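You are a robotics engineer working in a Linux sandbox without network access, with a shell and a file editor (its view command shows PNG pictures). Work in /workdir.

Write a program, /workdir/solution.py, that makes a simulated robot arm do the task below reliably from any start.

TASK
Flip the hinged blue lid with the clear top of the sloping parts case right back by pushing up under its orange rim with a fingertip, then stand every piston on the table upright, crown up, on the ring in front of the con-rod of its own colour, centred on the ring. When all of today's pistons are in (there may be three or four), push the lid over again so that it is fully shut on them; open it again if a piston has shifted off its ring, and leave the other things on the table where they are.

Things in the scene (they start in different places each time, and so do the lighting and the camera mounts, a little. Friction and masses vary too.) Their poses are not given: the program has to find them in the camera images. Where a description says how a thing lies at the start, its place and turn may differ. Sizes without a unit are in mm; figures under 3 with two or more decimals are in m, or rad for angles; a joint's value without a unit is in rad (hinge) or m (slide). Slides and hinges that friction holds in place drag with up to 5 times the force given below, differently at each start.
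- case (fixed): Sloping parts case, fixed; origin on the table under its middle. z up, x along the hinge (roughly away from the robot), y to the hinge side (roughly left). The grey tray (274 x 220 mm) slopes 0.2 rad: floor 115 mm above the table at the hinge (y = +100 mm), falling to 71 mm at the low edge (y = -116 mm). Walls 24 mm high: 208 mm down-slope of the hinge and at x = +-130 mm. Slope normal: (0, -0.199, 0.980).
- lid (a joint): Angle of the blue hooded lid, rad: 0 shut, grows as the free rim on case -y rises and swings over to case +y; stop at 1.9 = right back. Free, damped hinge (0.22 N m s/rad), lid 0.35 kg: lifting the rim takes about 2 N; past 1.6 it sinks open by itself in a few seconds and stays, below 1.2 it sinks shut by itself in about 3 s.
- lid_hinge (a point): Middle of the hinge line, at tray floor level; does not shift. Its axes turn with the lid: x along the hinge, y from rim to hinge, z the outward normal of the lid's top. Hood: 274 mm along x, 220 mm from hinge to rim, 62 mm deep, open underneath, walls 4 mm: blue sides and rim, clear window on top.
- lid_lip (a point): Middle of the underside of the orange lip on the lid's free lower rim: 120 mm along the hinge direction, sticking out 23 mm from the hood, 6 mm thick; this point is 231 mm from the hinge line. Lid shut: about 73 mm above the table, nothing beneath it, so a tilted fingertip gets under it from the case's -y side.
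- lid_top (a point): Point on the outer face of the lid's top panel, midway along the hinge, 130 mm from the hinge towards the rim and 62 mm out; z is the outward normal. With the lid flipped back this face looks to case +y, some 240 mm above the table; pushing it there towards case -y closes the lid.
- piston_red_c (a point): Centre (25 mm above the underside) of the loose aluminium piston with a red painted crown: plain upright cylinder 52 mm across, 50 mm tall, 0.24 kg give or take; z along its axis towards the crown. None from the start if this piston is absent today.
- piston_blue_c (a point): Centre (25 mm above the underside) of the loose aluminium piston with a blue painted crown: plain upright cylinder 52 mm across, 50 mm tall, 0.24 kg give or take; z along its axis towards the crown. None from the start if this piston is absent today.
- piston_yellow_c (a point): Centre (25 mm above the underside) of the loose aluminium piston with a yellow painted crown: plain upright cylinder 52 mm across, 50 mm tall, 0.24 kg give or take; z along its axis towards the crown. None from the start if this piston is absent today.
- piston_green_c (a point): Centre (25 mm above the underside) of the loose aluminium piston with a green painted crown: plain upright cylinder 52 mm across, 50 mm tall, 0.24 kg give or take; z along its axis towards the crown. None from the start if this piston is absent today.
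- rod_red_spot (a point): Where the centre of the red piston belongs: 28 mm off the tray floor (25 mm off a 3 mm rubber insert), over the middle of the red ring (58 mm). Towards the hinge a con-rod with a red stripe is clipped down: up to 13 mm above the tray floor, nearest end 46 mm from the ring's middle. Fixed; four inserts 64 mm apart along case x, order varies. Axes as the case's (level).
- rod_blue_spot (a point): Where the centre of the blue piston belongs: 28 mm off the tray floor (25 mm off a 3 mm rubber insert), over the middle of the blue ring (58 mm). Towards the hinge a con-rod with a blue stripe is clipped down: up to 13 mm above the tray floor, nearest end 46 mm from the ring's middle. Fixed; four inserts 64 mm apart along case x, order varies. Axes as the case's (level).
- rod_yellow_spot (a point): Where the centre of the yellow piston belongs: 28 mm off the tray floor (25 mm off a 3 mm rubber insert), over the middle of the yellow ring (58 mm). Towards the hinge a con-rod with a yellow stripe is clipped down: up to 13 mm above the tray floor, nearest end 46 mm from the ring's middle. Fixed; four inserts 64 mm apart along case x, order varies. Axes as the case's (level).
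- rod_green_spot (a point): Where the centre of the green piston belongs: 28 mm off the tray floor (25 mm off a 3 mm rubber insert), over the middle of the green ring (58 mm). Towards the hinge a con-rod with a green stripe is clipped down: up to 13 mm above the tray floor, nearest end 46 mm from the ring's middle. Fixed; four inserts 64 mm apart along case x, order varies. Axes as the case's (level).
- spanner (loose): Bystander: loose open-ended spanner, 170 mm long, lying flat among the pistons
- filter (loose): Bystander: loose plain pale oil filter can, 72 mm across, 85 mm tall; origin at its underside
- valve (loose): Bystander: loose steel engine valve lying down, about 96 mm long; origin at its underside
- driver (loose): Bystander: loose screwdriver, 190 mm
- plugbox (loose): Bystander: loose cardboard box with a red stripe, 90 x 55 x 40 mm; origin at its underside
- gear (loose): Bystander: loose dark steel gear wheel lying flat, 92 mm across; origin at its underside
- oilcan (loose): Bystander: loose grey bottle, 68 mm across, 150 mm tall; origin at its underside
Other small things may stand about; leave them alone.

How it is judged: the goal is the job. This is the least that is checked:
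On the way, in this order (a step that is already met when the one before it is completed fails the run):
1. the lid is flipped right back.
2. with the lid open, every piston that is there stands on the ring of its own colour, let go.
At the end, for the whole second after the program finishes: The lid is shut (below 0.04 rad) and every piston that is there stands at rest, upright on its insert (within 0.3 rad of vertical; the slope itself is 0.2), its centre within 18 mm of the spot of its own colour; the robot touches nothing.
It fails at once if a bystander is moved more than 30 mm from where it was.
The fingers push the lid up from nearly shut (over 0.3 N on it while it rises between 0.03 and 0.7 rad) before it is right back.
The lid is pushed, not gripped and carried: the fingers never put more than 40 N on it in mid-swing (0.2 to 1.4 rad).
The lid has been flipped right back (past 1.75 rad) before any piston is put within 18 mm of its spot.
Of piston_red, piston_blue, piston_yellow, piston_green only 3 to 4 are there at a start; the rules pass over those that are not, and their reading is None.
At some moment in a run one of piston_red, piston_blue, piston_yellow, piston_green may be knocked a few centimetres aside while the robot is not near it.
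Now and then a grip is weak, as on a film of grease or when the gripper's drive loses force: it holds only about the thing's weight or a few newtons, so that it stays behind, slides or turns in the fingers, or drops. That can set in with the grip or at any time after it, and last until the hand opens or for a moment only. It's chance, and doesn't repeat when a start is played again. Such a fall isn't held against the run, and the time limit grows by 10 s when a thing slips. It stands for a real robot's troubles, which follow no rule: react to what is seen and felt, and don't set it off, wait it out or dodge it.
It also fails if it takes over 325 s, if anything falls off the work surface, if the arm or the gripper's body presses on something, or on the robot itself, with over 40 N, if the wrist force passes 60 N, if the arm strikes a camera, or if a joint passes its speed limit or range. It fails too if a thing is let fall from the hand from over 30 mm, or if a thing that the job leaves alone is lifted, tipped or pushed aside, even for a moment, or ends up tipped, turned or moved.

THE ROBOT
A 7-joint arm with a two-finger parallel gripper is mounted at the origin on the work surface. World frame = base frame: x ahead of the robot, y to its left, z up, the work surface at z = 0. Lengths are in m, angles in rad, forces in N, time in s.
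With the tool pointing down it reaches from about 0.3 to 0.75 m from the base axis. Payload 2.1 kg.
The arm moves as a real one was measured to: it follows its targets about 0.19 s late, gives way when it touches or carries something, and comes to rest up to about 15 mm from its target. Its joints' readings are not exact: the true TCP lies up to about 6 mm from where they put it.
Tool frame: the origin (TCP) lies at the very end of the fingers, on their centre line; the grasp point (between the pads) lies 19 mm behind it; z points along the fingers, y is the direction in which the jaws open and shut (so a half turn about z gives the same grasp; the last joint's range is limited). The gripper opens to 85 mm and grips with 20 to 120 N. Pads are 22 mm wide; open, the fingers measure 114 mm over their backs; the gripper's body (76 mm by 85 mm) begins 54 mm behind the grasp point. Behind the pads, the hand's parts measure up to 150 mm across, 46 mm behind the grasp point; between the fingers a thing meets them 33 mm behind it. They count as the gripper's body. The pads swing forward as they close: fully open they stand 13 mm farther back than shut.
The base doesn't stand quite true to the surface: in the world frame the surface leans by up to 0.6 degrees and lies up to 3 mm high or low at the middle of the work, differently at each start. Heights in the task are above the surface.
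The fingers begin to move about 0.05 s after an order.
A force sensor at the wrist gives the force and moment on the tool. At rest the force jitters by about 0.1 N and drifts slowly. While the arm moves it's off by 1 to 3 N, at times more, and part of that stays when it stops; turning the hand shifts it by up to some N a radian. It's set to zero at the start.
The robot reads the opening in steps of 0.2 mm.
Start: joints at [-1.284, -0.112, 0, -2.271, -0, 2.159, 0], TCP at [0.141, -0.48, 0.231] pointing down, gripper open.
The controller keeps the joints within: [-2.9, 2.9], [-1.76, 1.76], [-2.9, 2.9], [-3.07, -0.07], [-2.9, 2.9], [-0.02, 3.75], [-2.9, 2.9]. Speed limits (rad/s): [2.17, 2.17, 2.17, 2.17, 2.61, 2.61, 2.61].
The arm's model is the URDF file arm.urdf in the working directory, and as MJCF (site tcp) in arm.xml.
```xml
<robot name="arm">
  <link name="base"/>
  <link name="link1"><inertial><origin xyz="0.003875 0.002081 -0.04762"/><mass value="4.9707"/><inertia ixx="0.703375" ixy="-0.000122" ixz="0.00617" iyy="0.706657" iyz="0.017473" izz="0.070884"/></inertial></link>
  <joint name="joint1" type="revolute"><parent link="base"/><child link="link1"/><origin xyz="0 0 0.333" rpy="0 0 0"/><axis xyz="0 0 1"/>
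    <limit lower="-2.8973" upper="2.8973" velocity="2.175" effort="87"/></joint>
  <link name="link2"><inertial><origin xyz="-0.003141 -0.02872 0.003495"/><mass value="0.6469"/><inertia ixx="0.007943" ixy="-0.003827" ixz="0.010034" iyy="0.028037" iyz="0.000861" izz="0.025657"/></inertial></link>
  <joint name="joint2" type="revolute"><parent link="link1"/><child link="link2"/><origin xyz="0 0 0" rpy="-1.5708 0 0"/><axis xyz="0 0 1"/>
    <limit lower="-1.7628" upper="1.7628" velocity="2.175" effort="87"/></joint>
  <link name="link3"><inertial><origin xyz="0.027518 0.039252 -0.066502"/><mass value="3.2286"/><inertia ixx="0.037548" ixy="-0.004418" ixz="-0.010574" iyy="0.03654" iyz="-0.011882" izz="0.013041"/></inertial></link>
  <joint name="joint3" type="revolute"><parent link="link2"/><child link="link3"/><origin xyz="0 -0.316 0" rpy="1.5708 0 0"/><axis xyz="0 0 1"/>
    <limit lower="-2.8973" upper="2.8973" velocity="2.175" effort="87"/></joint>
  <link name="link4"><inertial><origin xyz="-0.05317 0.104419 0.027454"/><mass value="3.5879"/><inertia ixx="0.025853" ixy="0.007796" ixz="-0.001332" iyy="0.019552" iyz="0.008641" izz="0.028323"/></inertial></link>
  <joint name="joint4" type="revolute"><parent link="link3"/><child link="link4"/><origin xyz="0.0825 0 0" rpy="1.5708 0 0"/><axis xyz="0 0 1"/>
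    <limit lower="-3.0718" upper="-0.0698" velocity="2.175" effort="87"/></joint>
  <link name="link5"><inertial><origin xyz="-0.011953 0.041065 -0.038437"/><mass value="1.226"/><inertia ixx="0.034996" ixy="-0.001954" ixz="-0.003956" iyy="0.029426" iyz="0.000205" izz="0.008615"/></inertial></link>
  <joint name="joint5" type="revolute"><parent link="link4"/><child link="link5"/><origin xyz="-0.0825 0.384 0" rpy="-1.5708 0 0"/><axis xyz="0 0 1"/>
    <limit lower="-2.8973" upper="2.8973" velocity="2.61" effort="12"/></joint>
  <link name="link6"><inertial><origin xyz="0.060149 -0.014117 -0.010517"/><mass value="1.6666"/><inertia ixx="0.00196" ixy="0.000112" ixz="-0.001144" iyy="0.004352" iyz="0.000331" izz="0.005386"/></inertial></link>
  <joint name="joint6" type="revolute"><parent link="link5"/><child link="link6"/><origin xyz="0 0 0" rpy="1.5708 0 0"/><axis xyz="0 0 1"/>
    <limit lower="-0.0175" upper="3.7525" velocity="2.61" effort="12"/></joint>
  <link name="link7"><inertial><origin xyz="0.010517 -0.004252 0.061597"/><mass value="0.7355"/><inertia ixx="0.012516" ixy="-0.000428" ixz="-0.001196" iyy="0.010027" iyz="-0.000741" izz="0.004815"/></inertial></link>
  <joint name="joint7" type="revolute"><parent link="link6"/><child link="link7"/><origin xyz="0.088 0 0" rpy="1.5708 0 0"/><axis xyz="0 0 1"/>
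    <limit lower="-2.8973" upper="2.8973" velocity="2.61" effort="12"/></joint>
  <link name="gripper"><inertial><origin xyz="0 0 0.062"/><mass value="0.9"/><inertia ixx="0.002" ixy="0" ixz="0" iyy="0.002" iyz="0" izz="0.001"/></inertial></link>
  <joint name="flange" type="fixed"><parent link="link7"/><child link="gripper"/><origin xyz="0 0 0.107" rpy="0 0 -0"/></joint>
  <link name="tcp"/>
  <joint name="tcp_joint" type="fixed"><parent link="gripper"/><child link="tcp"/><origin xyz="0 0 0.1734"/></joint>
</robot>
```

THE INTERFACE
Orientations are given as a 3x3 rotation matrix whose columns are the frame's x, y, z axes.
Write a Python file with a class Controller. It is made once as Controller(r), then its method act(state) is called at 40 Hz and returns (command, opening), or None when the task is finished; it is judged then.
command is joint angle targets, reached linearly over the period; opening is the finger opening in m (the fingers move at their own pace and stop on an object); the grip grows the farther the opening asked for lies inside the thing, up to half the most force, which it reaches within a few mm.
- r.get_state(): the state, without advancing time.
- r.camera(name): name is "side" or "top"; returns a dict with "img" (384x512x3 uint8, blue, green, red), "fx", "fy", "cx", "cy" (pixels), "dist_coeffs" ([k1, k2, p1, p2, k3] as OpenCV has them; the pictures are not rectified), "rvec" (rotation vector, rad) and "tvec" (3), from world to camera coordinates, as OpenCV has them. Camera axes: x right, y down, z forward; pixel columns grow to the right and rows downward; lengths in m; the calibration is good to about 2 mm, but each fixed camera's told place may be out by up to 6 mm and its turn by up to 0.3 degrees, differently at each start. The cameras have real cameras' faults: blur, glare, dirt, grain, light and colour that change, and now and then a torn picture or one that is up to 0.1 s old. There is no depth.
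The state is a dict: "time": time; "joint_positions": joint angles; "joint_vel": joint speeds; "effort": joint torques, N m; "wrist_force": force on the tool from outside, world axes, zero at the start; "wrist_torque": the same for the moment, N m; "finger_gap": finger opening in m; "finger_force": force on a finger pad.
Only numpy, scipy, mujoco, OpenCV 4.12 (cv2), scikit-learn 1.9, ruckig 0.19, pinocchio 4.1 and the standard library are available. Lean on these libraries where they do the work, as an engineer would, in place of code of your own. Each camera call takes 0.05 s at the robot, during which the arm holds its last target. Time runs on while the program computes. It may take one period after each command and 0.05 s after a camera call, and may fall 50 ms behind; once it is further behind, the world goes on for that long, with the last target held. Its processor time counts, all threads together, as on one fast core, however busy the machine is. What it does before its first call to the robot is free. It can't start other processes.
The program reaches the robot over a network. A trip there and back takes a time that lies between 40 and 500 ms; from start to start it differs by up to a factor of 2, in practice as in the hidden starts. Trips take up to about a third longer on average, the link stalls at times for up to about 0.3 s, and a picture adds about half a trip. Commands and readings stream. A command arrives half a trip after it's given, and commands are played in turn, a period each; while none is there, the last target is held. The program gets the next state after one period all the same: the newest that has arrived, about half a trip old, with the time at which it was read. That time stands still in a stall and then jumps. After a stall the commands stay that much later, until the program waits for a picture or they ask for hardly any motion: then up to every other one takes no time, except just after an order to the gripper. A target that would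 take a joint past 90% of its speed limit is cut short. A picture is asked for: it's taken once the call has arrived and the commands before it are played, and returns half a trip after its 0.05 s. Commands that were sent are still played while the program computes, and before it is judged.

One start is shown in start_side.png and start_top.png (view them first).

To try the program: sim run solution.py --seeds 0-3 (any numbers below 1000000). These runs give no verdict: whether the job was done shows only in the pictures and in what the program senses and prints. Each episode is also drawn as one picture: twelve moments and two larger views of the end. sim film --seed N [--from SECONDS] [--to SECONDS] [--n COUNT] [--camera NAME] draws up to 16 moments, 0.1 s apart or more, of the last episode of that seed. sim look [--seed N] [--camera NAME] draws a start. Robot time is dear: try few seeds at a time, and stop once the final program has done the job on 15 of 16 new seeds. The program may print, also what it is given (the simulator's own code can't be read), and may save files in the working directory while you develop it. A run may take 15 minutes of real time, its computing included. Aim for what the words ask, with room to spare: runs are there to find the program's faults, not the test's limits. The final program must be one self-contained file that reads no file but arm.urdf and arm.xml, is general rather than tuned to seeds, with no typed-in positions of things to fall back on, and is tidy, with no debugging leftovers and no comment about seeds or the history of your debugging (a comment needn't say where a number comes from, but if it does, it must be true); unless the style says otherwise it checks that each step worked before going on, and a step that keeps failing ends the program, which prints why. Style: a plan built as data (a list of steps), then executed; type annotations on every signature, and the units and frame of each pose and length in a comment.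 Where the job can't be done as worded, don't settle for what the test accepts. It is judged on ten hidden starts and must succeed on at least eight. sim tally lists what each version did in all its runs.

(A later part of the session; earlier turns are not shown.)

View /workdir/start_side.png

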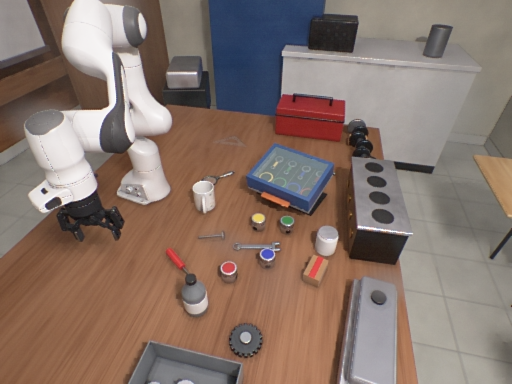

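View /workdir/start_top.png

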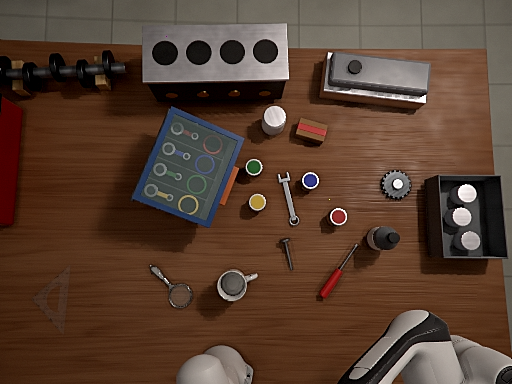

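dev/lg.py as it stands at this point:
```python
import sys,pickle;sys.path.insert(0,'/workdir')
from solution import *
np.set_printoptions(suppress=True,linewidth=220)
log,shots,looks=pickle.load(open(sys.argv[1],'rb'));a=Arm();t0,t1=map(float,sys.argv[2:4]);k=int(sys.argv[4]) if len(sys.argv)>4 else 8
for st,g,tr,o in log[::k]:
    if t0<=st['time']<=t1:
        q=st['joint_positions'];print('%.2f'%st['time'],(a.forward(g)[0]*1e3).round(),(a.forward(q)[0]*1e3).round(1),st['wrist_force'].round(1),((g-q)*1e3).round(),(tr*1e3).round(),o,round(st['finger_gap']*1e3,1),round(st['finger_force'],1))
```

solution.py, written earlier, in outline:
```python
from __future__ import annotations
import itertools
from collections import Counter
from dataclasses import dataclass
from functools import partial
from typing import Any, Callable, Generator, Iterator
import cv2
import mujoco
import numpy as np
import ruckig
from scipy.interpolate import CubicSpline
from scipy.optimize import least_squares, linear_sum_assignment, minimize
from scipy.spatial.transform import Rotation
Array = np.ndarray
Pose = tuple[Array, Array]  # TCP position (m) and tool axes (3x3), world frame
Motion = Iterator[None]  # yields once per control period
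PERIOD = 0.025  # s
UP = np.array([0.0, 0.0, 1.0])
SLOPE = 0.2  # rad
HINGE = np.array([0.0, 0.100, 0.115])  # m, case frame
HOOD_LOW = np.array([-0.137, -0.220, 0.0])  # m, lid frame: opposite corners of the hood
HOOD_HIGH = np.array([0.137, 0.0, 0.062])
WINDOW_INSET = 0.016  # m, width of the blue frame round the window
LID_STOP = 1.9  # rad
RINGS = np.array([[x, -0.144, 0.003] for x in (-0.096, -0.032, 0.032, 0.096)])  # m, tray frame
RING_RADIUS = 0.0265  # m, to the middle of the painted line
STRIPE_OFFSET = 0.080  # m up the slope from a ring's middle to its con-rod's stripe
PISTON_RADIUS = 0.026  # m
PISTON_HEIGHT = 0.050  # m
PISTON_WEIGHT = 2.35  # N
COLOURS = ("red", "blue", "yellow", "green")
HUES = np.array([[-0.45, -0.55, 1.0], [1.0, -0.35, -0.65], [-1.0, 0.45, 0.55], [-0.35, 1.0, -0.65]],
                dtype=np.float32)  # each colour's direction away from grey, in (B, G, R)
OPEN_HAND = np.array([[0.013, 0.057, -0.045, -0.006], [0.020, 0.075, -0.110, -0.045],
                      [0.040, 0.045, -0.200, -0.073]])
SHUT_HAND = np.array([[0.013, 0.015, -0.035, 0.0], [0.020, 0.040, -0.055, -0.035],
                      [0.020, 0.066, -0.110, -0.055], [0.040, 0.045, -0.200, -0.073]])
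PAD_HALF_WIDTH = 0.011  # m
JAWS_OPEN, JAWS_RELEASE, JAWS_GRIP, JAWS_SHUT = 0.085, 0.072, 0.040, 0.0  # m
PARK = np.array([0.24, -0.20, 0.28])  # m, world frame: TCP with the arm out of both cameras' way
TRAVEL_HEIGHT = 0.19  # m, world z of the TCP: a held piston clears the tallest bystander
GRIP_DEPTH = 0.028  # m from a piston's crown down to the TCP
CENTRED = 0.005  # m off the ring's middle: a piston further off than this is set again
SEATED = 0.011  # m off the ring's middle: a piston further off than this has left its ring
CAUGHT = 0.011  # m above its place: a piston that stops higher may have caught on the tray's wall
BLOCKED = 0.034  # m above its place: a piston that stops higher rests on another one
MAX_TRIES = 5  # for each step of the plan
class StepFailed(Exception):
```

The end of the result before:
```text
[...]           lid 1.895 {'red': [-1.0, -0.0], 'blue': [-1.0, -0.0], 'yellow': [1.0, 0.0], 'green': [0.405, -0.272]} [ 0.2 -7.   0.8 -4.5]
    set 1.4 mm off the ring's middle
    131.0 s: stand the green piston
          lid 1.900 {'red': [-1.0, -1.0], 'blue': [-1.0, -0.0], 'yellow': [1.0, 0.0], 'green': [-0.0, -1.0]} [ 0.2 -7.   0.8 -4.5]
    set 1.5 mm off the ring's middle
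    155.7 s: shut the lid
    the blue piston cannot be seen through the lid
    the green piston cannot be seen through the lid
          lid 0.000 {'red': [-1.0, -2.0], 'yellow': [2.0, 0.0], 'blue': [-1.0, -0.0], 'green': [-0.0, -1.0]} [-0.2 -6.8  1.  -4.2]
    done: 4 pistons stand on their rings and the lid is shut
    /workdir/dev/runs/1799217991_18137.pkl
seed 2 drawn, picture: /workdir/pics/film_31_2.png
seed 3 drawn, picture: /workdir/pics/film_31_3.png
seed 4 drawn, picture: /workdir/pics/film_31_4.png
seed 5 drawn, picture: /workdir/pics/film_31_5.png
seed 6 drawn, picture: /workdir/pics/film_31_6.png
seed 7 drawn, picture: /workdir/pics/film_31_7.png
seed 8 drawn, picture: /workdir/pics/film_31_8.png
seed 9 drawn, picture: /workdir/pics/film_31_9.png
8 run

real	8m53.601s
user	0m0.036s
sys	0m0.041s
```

```bash
cd /workdir; cat > dev/end.py <<'E'
import sys,pickle;sys.path.insert(0,'/workdir')
from solution import *
np.set_printoptions(suppress=True,linewidth=220)
def views(shots,lk):
    S=shots[lk[1]-6:lk[1]];return [View([s[2] for s in S if s[1]==c],lk[3][c]) for c in ('top','side')]
if __name__=='__main__':
  o=[];o2=[]
  for f in sys.argv[1:]:
    log,shots,looks=pickle.load(open(f,'rb'));case=looks[0][2];r=[]
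    for lk in looks[-2:]:
        V=views(shots,lk);P=tray_plane(case)
        r+=[cv2.resize(v.sample(v.image,P).transpose(1,0,2)[::-1],None,fx=1.4,fy=1.4) for v in V]
        print(f[-10:],{k:c.scores.round().tolist() for k,c in find_crowns(V,P).items()},[round(lid_match([v],case,a),1) for v in V for a in (0,1.9)])
    o.append(np.hstack(r))
    a,b=[views(shots,lk) for lk in (looks[0],looks[-1])];g=lambda v:cv2.normalize(v.image.mean(2)-cv2.GaussianBlur(v.image.mean(2),(0,0),8),None,0,255,32)
    h=lambda v:(lambda x:np.clip(128+x/x.std()*40,0,255))(v.image.mean(2)-cv2.GaussianBlur(v.image.mean(2),(0,0),8))
    o2.append(np.dstack([h(a[0]),h(a[0]),h(b[0])])[80:330,130:450])
  while len(o)%4:o.append(o[0]*0);o2.append(o2[0]*0)
  cv2.imwrite('/tmp/a.png',np.vstack([np.hstack(o[i:i+2]) for i in range(0,len(o),2)]).clip(0,255).astype('u1'))
  cv2.imwrite('/tmp/b.png',cv2.resize(np.vstack([np.hstack(o2[i:i+4]) for i in range(0,len(o),4)]),None,fx=1.4,fy=1.4).astype('u1'))
E
python dev/end.py dev/runs/*.pkl
```

View /tmp/a.png

View /tmp/b.png

```text
_25980.pkl {'red': [110.0, 59.0], 'blue': [105.0, 53.0], 'yellow': [78.0, 18.0], 'green': [72.0, 32.0]} [-0.3, 4.0, 0.4, 4.5]
_25980.pkl {'red': [38.0, 16.0], 'blue': [61.0, 18.0], 'yellow': [45.0, 8.0], 'green': [32.0, 10.0]} [6.7, -1.0, 5.8, 0.7]
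_25981.pkl {'red': [118.0, 66.0], 'blue': [120.0, 57.0], 'yellow': [83.0, 36.0], 'green': [64.0, 27.0]} [-0.2, 4.1, 0.0, 3.5]
_25981.pkl {'red': [50.0, 31.0], 'blue': [56.0, 25.0], 'yellow': [35.0, 20.0], 'green': [35.0, 18.0]} [7.0, -0.9, 4.5, 0.1]
3_2921.pkl {'red': [94.0, 61.0], 'yellow': [62.0, 36.0], 'green': [66.0, 31.0]} [0.1, 3.9, 0.8, 2.7]
3_2921.pkl {'red': [50.0, 31.0], 'yellow': [31.0, 18.0], 'green': [25.0, 16.0]} [6.7, -0.6, 3.7, 0.8]
3_2920.pkl {'red': [99.0, 31.0], 'blue': [99.0, 0.0], 'green': [88.0, 13.0]} [-0.4, 4.7, 0.5, 2.6]
3_2920.pkl {'red': [25.0, 8.0], 'blue': [43.0, 0.0], 'green': [40.0, 4.0]} [7.4, -0.3, 2.8, 0.1]
1_2924.pkl {'red': [119.0, 39.0], 'blue': [110.0, 29.0], 'yellow': [92.0, 13.0], 'green': [81.0, 22.0]} [0.0, 5.1, -0.0, 3.0]
1_2924.pkl {'red': [55.0, 19.0], 'blue': [40.0, 9.0], 'yellow': [48.0, 9.0], 'green': [46.0, 7.0]} [7.3, 0.7, 4.3, 0.6]
6_2923.pkl {'red': [120.0, 56.0], 'blue': [111.0, 49.0], 'yellow': [79.0, 41.0], 'green': [73.0, 30.0]} [-0.4, 3.5, -0.2, 2.7]
6_2923.pkl {'red': [58.0, 26.0], 'blue': [57.0, 20.0], 'yellow': [37.0, 24.0], 'green': [40.0, 16.0]} [6.3, -0.9, 4.2, 0.1]
_15459.pkl {'red': [117.0, 55.0], 'blue': [111.0, 51.0], 'yellow': [83.0, 26.0], 'green': [76.0, 37.0]} [0.1, 4.6, 0.0, 3.4]
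_15459.pkl {'red': [63.0, 20.0], 'blue': [56.0, 14.0], 'yellow': [48.0, 10.0], 'green': [45.0, 12.0]} [6.8, -0.3, 4.8, 0.6]
_16571.pkl {'red': [119.0, 58.0], 'blue': [91.0, 54.0], 'yellow': [87.0, 15.0], 'green': [79.0, 35.0]} [-0.4, 3.4, -0.0, 3.6]
_16571.pkl {'red': [54.0, 12.0], 'blue': [57.0, 15.0], 'yellow': [55.0, 5.0], 'green': [47.0, 10.0]} [5.6, -0.7, 5.5, 0.1]
_18137.pkl {'red': [65.0, 64.0], 'blue': [72.0, 12.0], 'yellow': [19.0, 33.0], 'green': [49.0, 4.0]} [-0.0, 4.0, 0.2, 3.0]
_18137.pkl {'red': [0.0, 30.0], 'yellow': [0.0, 18.0]} [6.5, 0.2, 3.4, 0.4]
_17958.pkl {'red': [76.0, 75.0], 'blue': [57.0, 42.0], 'yellow': [75.0, 45.0], 'green': [45.0, 34.0]} [0.1, 2.8, 0.5, 2.8]
_17958.pkl {'red': [40.0, 36.0], 'blue': [22.0, 16.0], 'yellow': [42.0, 21.0], 'green': [20.0, 16.0]} [4.3, -0.2, 4.1, 0.7]
```

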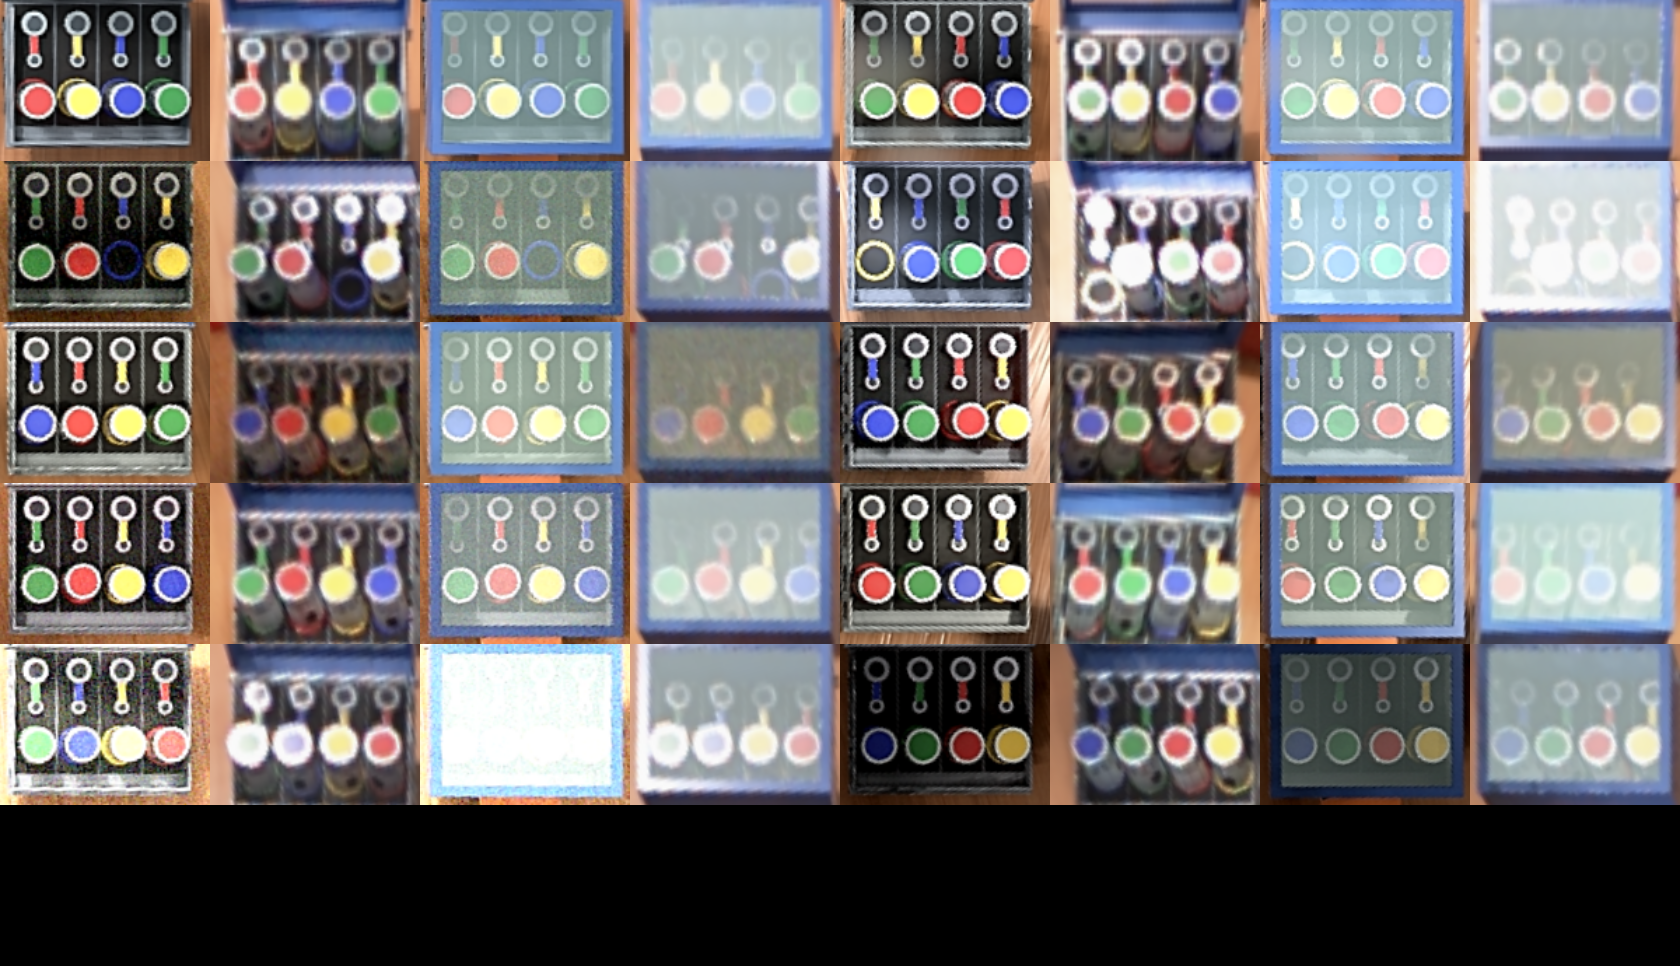

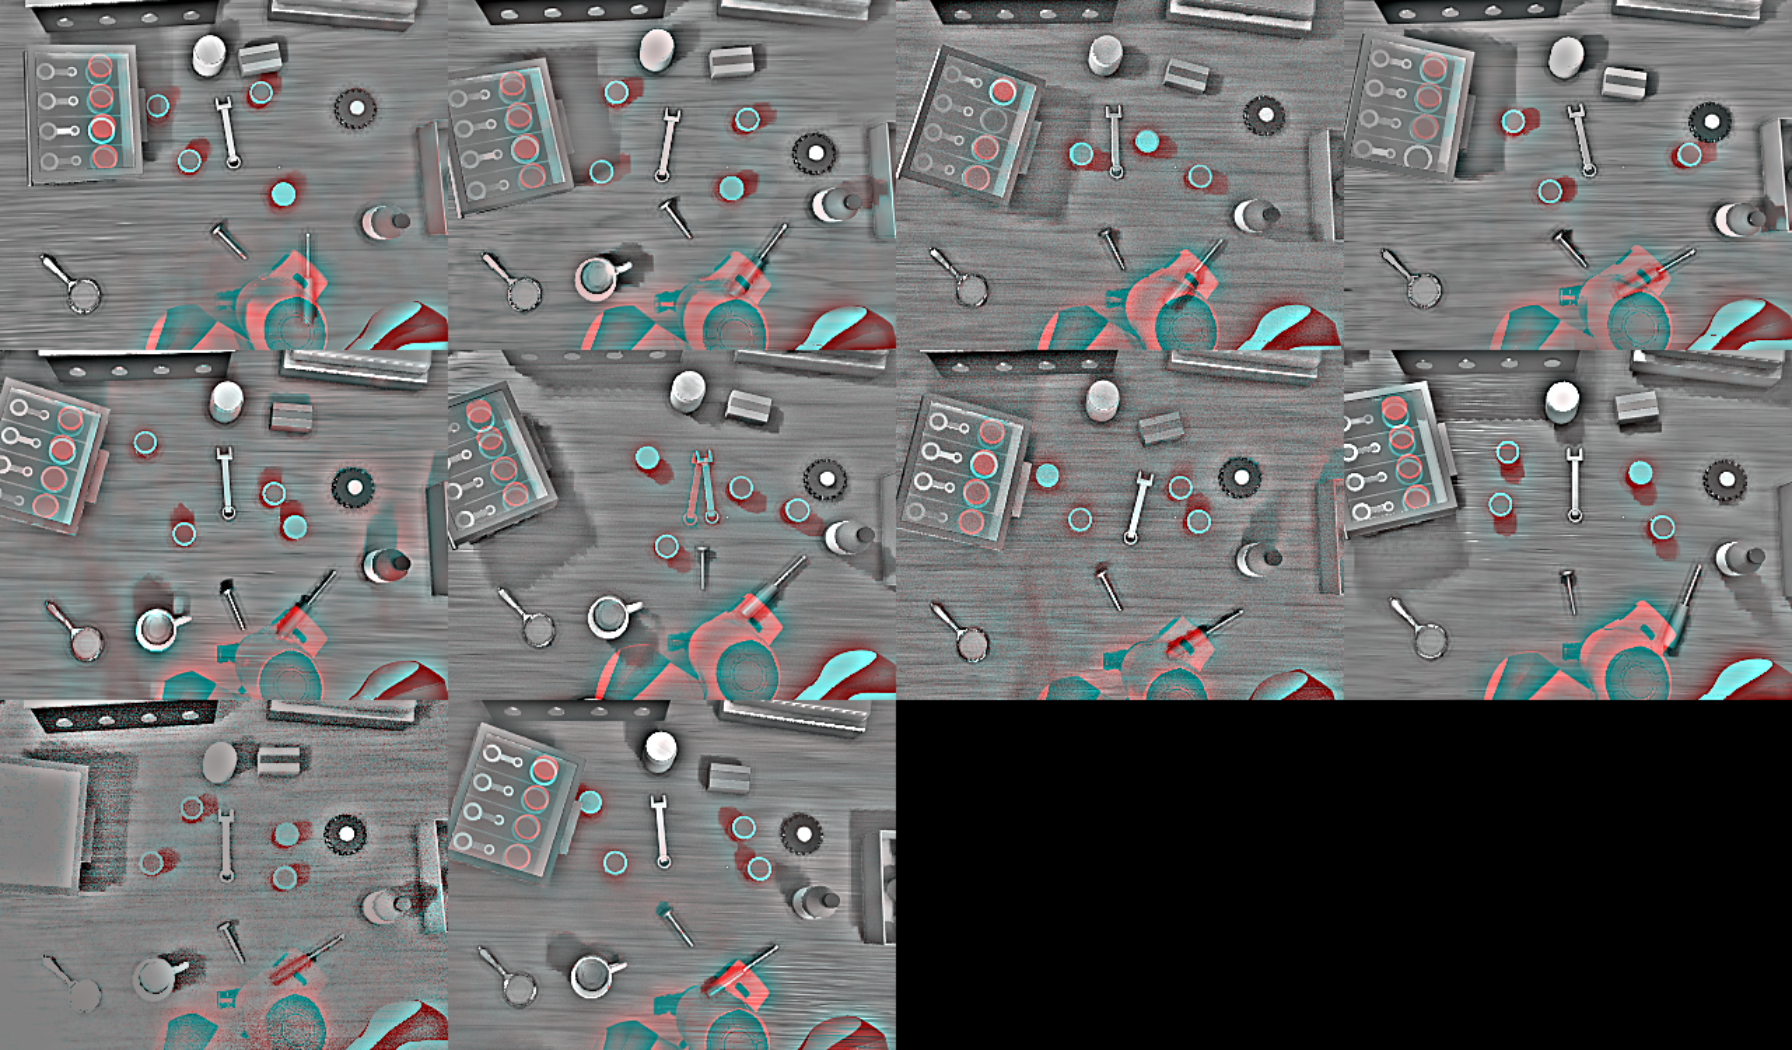

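```bash
cd /workdir; cat > dev/fp.py <<'E'
import sys,pickle;sys.path.insert(0,'/workdir');sys.path.insert(0,'/workdir/dev')
from solution import *
from end import views
for f in sys.argv[1:]:
    log,shots,looks=pickle.load(open(f,'rb'));case=looks[0][2];res={}
    for n,lk in enumerate(looks):
        V=views(shots,lk)
        for name,P in (('table',table_plane()),('tray' if 0<n<len(looks)-1 else 'shut',tray_plane(case))):
            S=np.array([crown_scores(v,P) for v in V]);B=np.stack([sum(cv2.dilate(np.ascontiguousarray(s[...,c]),np.ones((11,11))) for s in S) for c in range(4)],-1)
            if name=='table':
                L=(P-[case[0],case[1],0])@turn('z',case[2]);B[(abs(L[...,0])<.16)&(L[...,1]>-.125)]=0
            for c in range(4):
                b=np.ascontiguousarray(B[...,c])
                if b.max()>(18 if name!='shut' else 14):
                    i,j=np.unravel_index(b.argmax(),b.shape);cv2.circle(b,(int(j),int(i)),22,0,-1)
                i,j=np.unravel_index(b.argmax(),b.shape)
                res[name]=max(res.get(name,(0,)),(round(float(b.max()),1),COLOURS[c],n,P[i,j,:2].round(2).tolist()))
    print(f[-10:],res)
E
python dev/fp.py dev/runs/*.pkl; sim film --seed 3 --from 24 --to 46 --n 12 --camera side; python dev/lg.py dev/runs/*17958.pkl 31.5 35 3 | awk '{print $1,$(NF-2),$(NF-1),$NF, $8,$9,$10}'
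```

View /workdir/pics/part_3_0.png

```text
_25980.pkl {'table': (9.9, 'red', 9, [0.72, -0.26]), 'shut': (9.6, 'blue', 9, [0.71, 0.01]), 'tray': (9.2, 'blue', 7, [0.68, 0.18])}
_25981.pkl {'table': (10.3, 'red', 6, [0.71, -0.37]), 'shut': (13.3, 'green', 0, [0.56, 0.11]), 'tray': (65.3, 'red', 2, [0.51, 0.11])}
3_2921.pkl {'table': (9.9, 'red', 2, [0.69, -0.39]), 'shut': (7.2, 'green', 0, [0.5, 0.09]), 'tray': (5.8, 'red', 1, [0.53, 0.12])}
3_2920.pkl {'table': (7.7, 'red', 6, [0.66, -0.32]), 'shut': (8.3, 'blue', 6, [0.68, 0.01]), 'tray': (17.8, 'blue', 5, [0.47, 0.11])}
1_2924.pkl {'table': (11.8, 'red', 6, [0.71, -0.37]), 'shut': (11.7, 'green', 0, [0.54, 0.17]), 'tray': (6.8, 'yellow', 1, [0.63, 0.19])}
6_2923.pkl {'table': (14.0, 'red', 3, [0.3, -0.37]), 'shut': (13.8, 'green', 0, [0.59, 0.2]), 'tray': (7.7, 'yellow', 1, [0.63, 0.25])}
_15459.pkl {'table': (11.3, 'red', 2, [0.69, -0.32]), 'shut': (7.2, 'green', 0, [0.51, 0.1]), 'tray': (7.1, 'yellow', 1, [0.57, 0.06])}
_16571.pkl {'table': (10.9, 'red', 7, [0.73, -0.35]), 'shut': (8.7, 'blue', 0, [0.49, 0.07]), 'tray': (10.8, 'yellow', 2, [0.61, 0.17])}
_18137.pkl {'table': (8.9, 'red', 6, [0.72, -0.3]), 'shut': (11.0, 'blue', 8, [0.52, 0.18]), 'tray': (6.8, 'yellow', 2, [0.57, 0.15])}
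_17958.pkl {'table': (10.6, 'red', 2, [0.68, -0.3]), 'shut': (7.9, 'green', 0, [0.59, 0.08]), 'tray': (5.9, 'yellow', 5, [0.68, 0.1])}
picture: /workdir/pics/part_1_3.png
31.52 0.04 83.6 0.0 -357.5 22.5] [
31.60 0.04 72.9 0.0 -357.5 22.5] [
31.66 0.04 64.5 0.0 -357.5 22.5] [
31.75 0.04 51.1 26.3 -357.4 22.7] [-6.8
31.82 0.04 50.5 64.2 -358. 24. ]
31.90 0.04 50.5 64.6 -357.9 23.2] [
31.98 0.04 50.5 64.7 -357.9 23.2] [
32.05 0.04 51.7 12.6 -357.9 22.9] [
32.12 0.04 51.7 9.5 -357.8 22.9] [
32.20 0.04 51.7 9.4 -357.9 23. ]
32.27 0.04 51.7 9.3 -358.1 23.2] [
32.34 0.04 51.7 9.1 -358.3 23.8] [
32.42 0.04 51.7 8.6 -358.5 25.8] [-0.5
32.50 0.04 51.7 7.2 -358.8 30.6] [-0.8
32.57 0.04 51.7 5.6 -359.1 36.6] [
32.64 0.04 51.3 8.7 -359.4 45.8] [-0.4
32.73 0.04 42.2 0.0 -359.5 58.5] [
32.80 0.04 40.0 0.0 -359.4 71.6] [
32.88 0.04 40.0 0.0 -359.3 85. ]
32.95 0.04 40.0 0.0 -359.2 95.6] [
33.02 0.04 40.0 0.0 -359.2 99.7] [0.3
33.10 0.04 40.0 0.0 -359. 99.4] [
33.17 0.04 40.0 0.0 -358.8 98.3] [
33.25 0.04 40.0 0.0 -358.6 97.4] [
33.33 0.04 40.0 0.0 -358.7 97.7] [0.1
33.40 0.072 40.0 0.0 -358.7 97.7] [
33.47 0.072 40.0 0.0 -358.7 97.7] [
33.55 0.072 40.0 0.0 -358.7 97.7] [
33.62 0.072 49.5 0.0 -358.7 97.7] [0.4
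33.70 0.072 60.6 0.0 -358.7 97.7] [
33.77 0.072 70.1 0.0 -358.7 97.7] [
33.85 0.072 72.1 0.0 -358.7 97.7] [
33.92 0.072 72.1 0.0 -358.7 97.7] [
33.99 0.072 72.1 0.0 -358.7 97.7] [
34.08 0.072 72.1 0.0 -358.7 97.7] [0.2
34.15 0.072 72.1 0.0 -358.7 97.7] [
34.21 0.072 72.1 0.0 -358.7 97.7] [-0.
34.30 0.072 72.1 0.0 -358.7 97.7] [
34.38 0.072 72.1 0.0 -358.8 98.3] [
34.45 0.072 72.1 0.0 -359.1 100.2] [
34.52 0.072 72.1 0.0 -359.4 104.1] [
34.60 0.072 72.1 0.0 -359.6 110.2] [
34.67 0.072 72.1 0.0 -359.7 118.7] [
34.75 0.072 72.1 0.0 -359.7 129.4] [-0.1
34.83 0.072 72.1 0.0 -359.6 141.6] [-0.1
34.90 0.072 72.1 0.0 -359.4 154.5] [-0.5
34.98 0.072 72.1 0.0 -359.2 167.1] [0.3
```

```text
The path /workdir/pics/part_3_0.png does not exist. Please provide a valid path.
```

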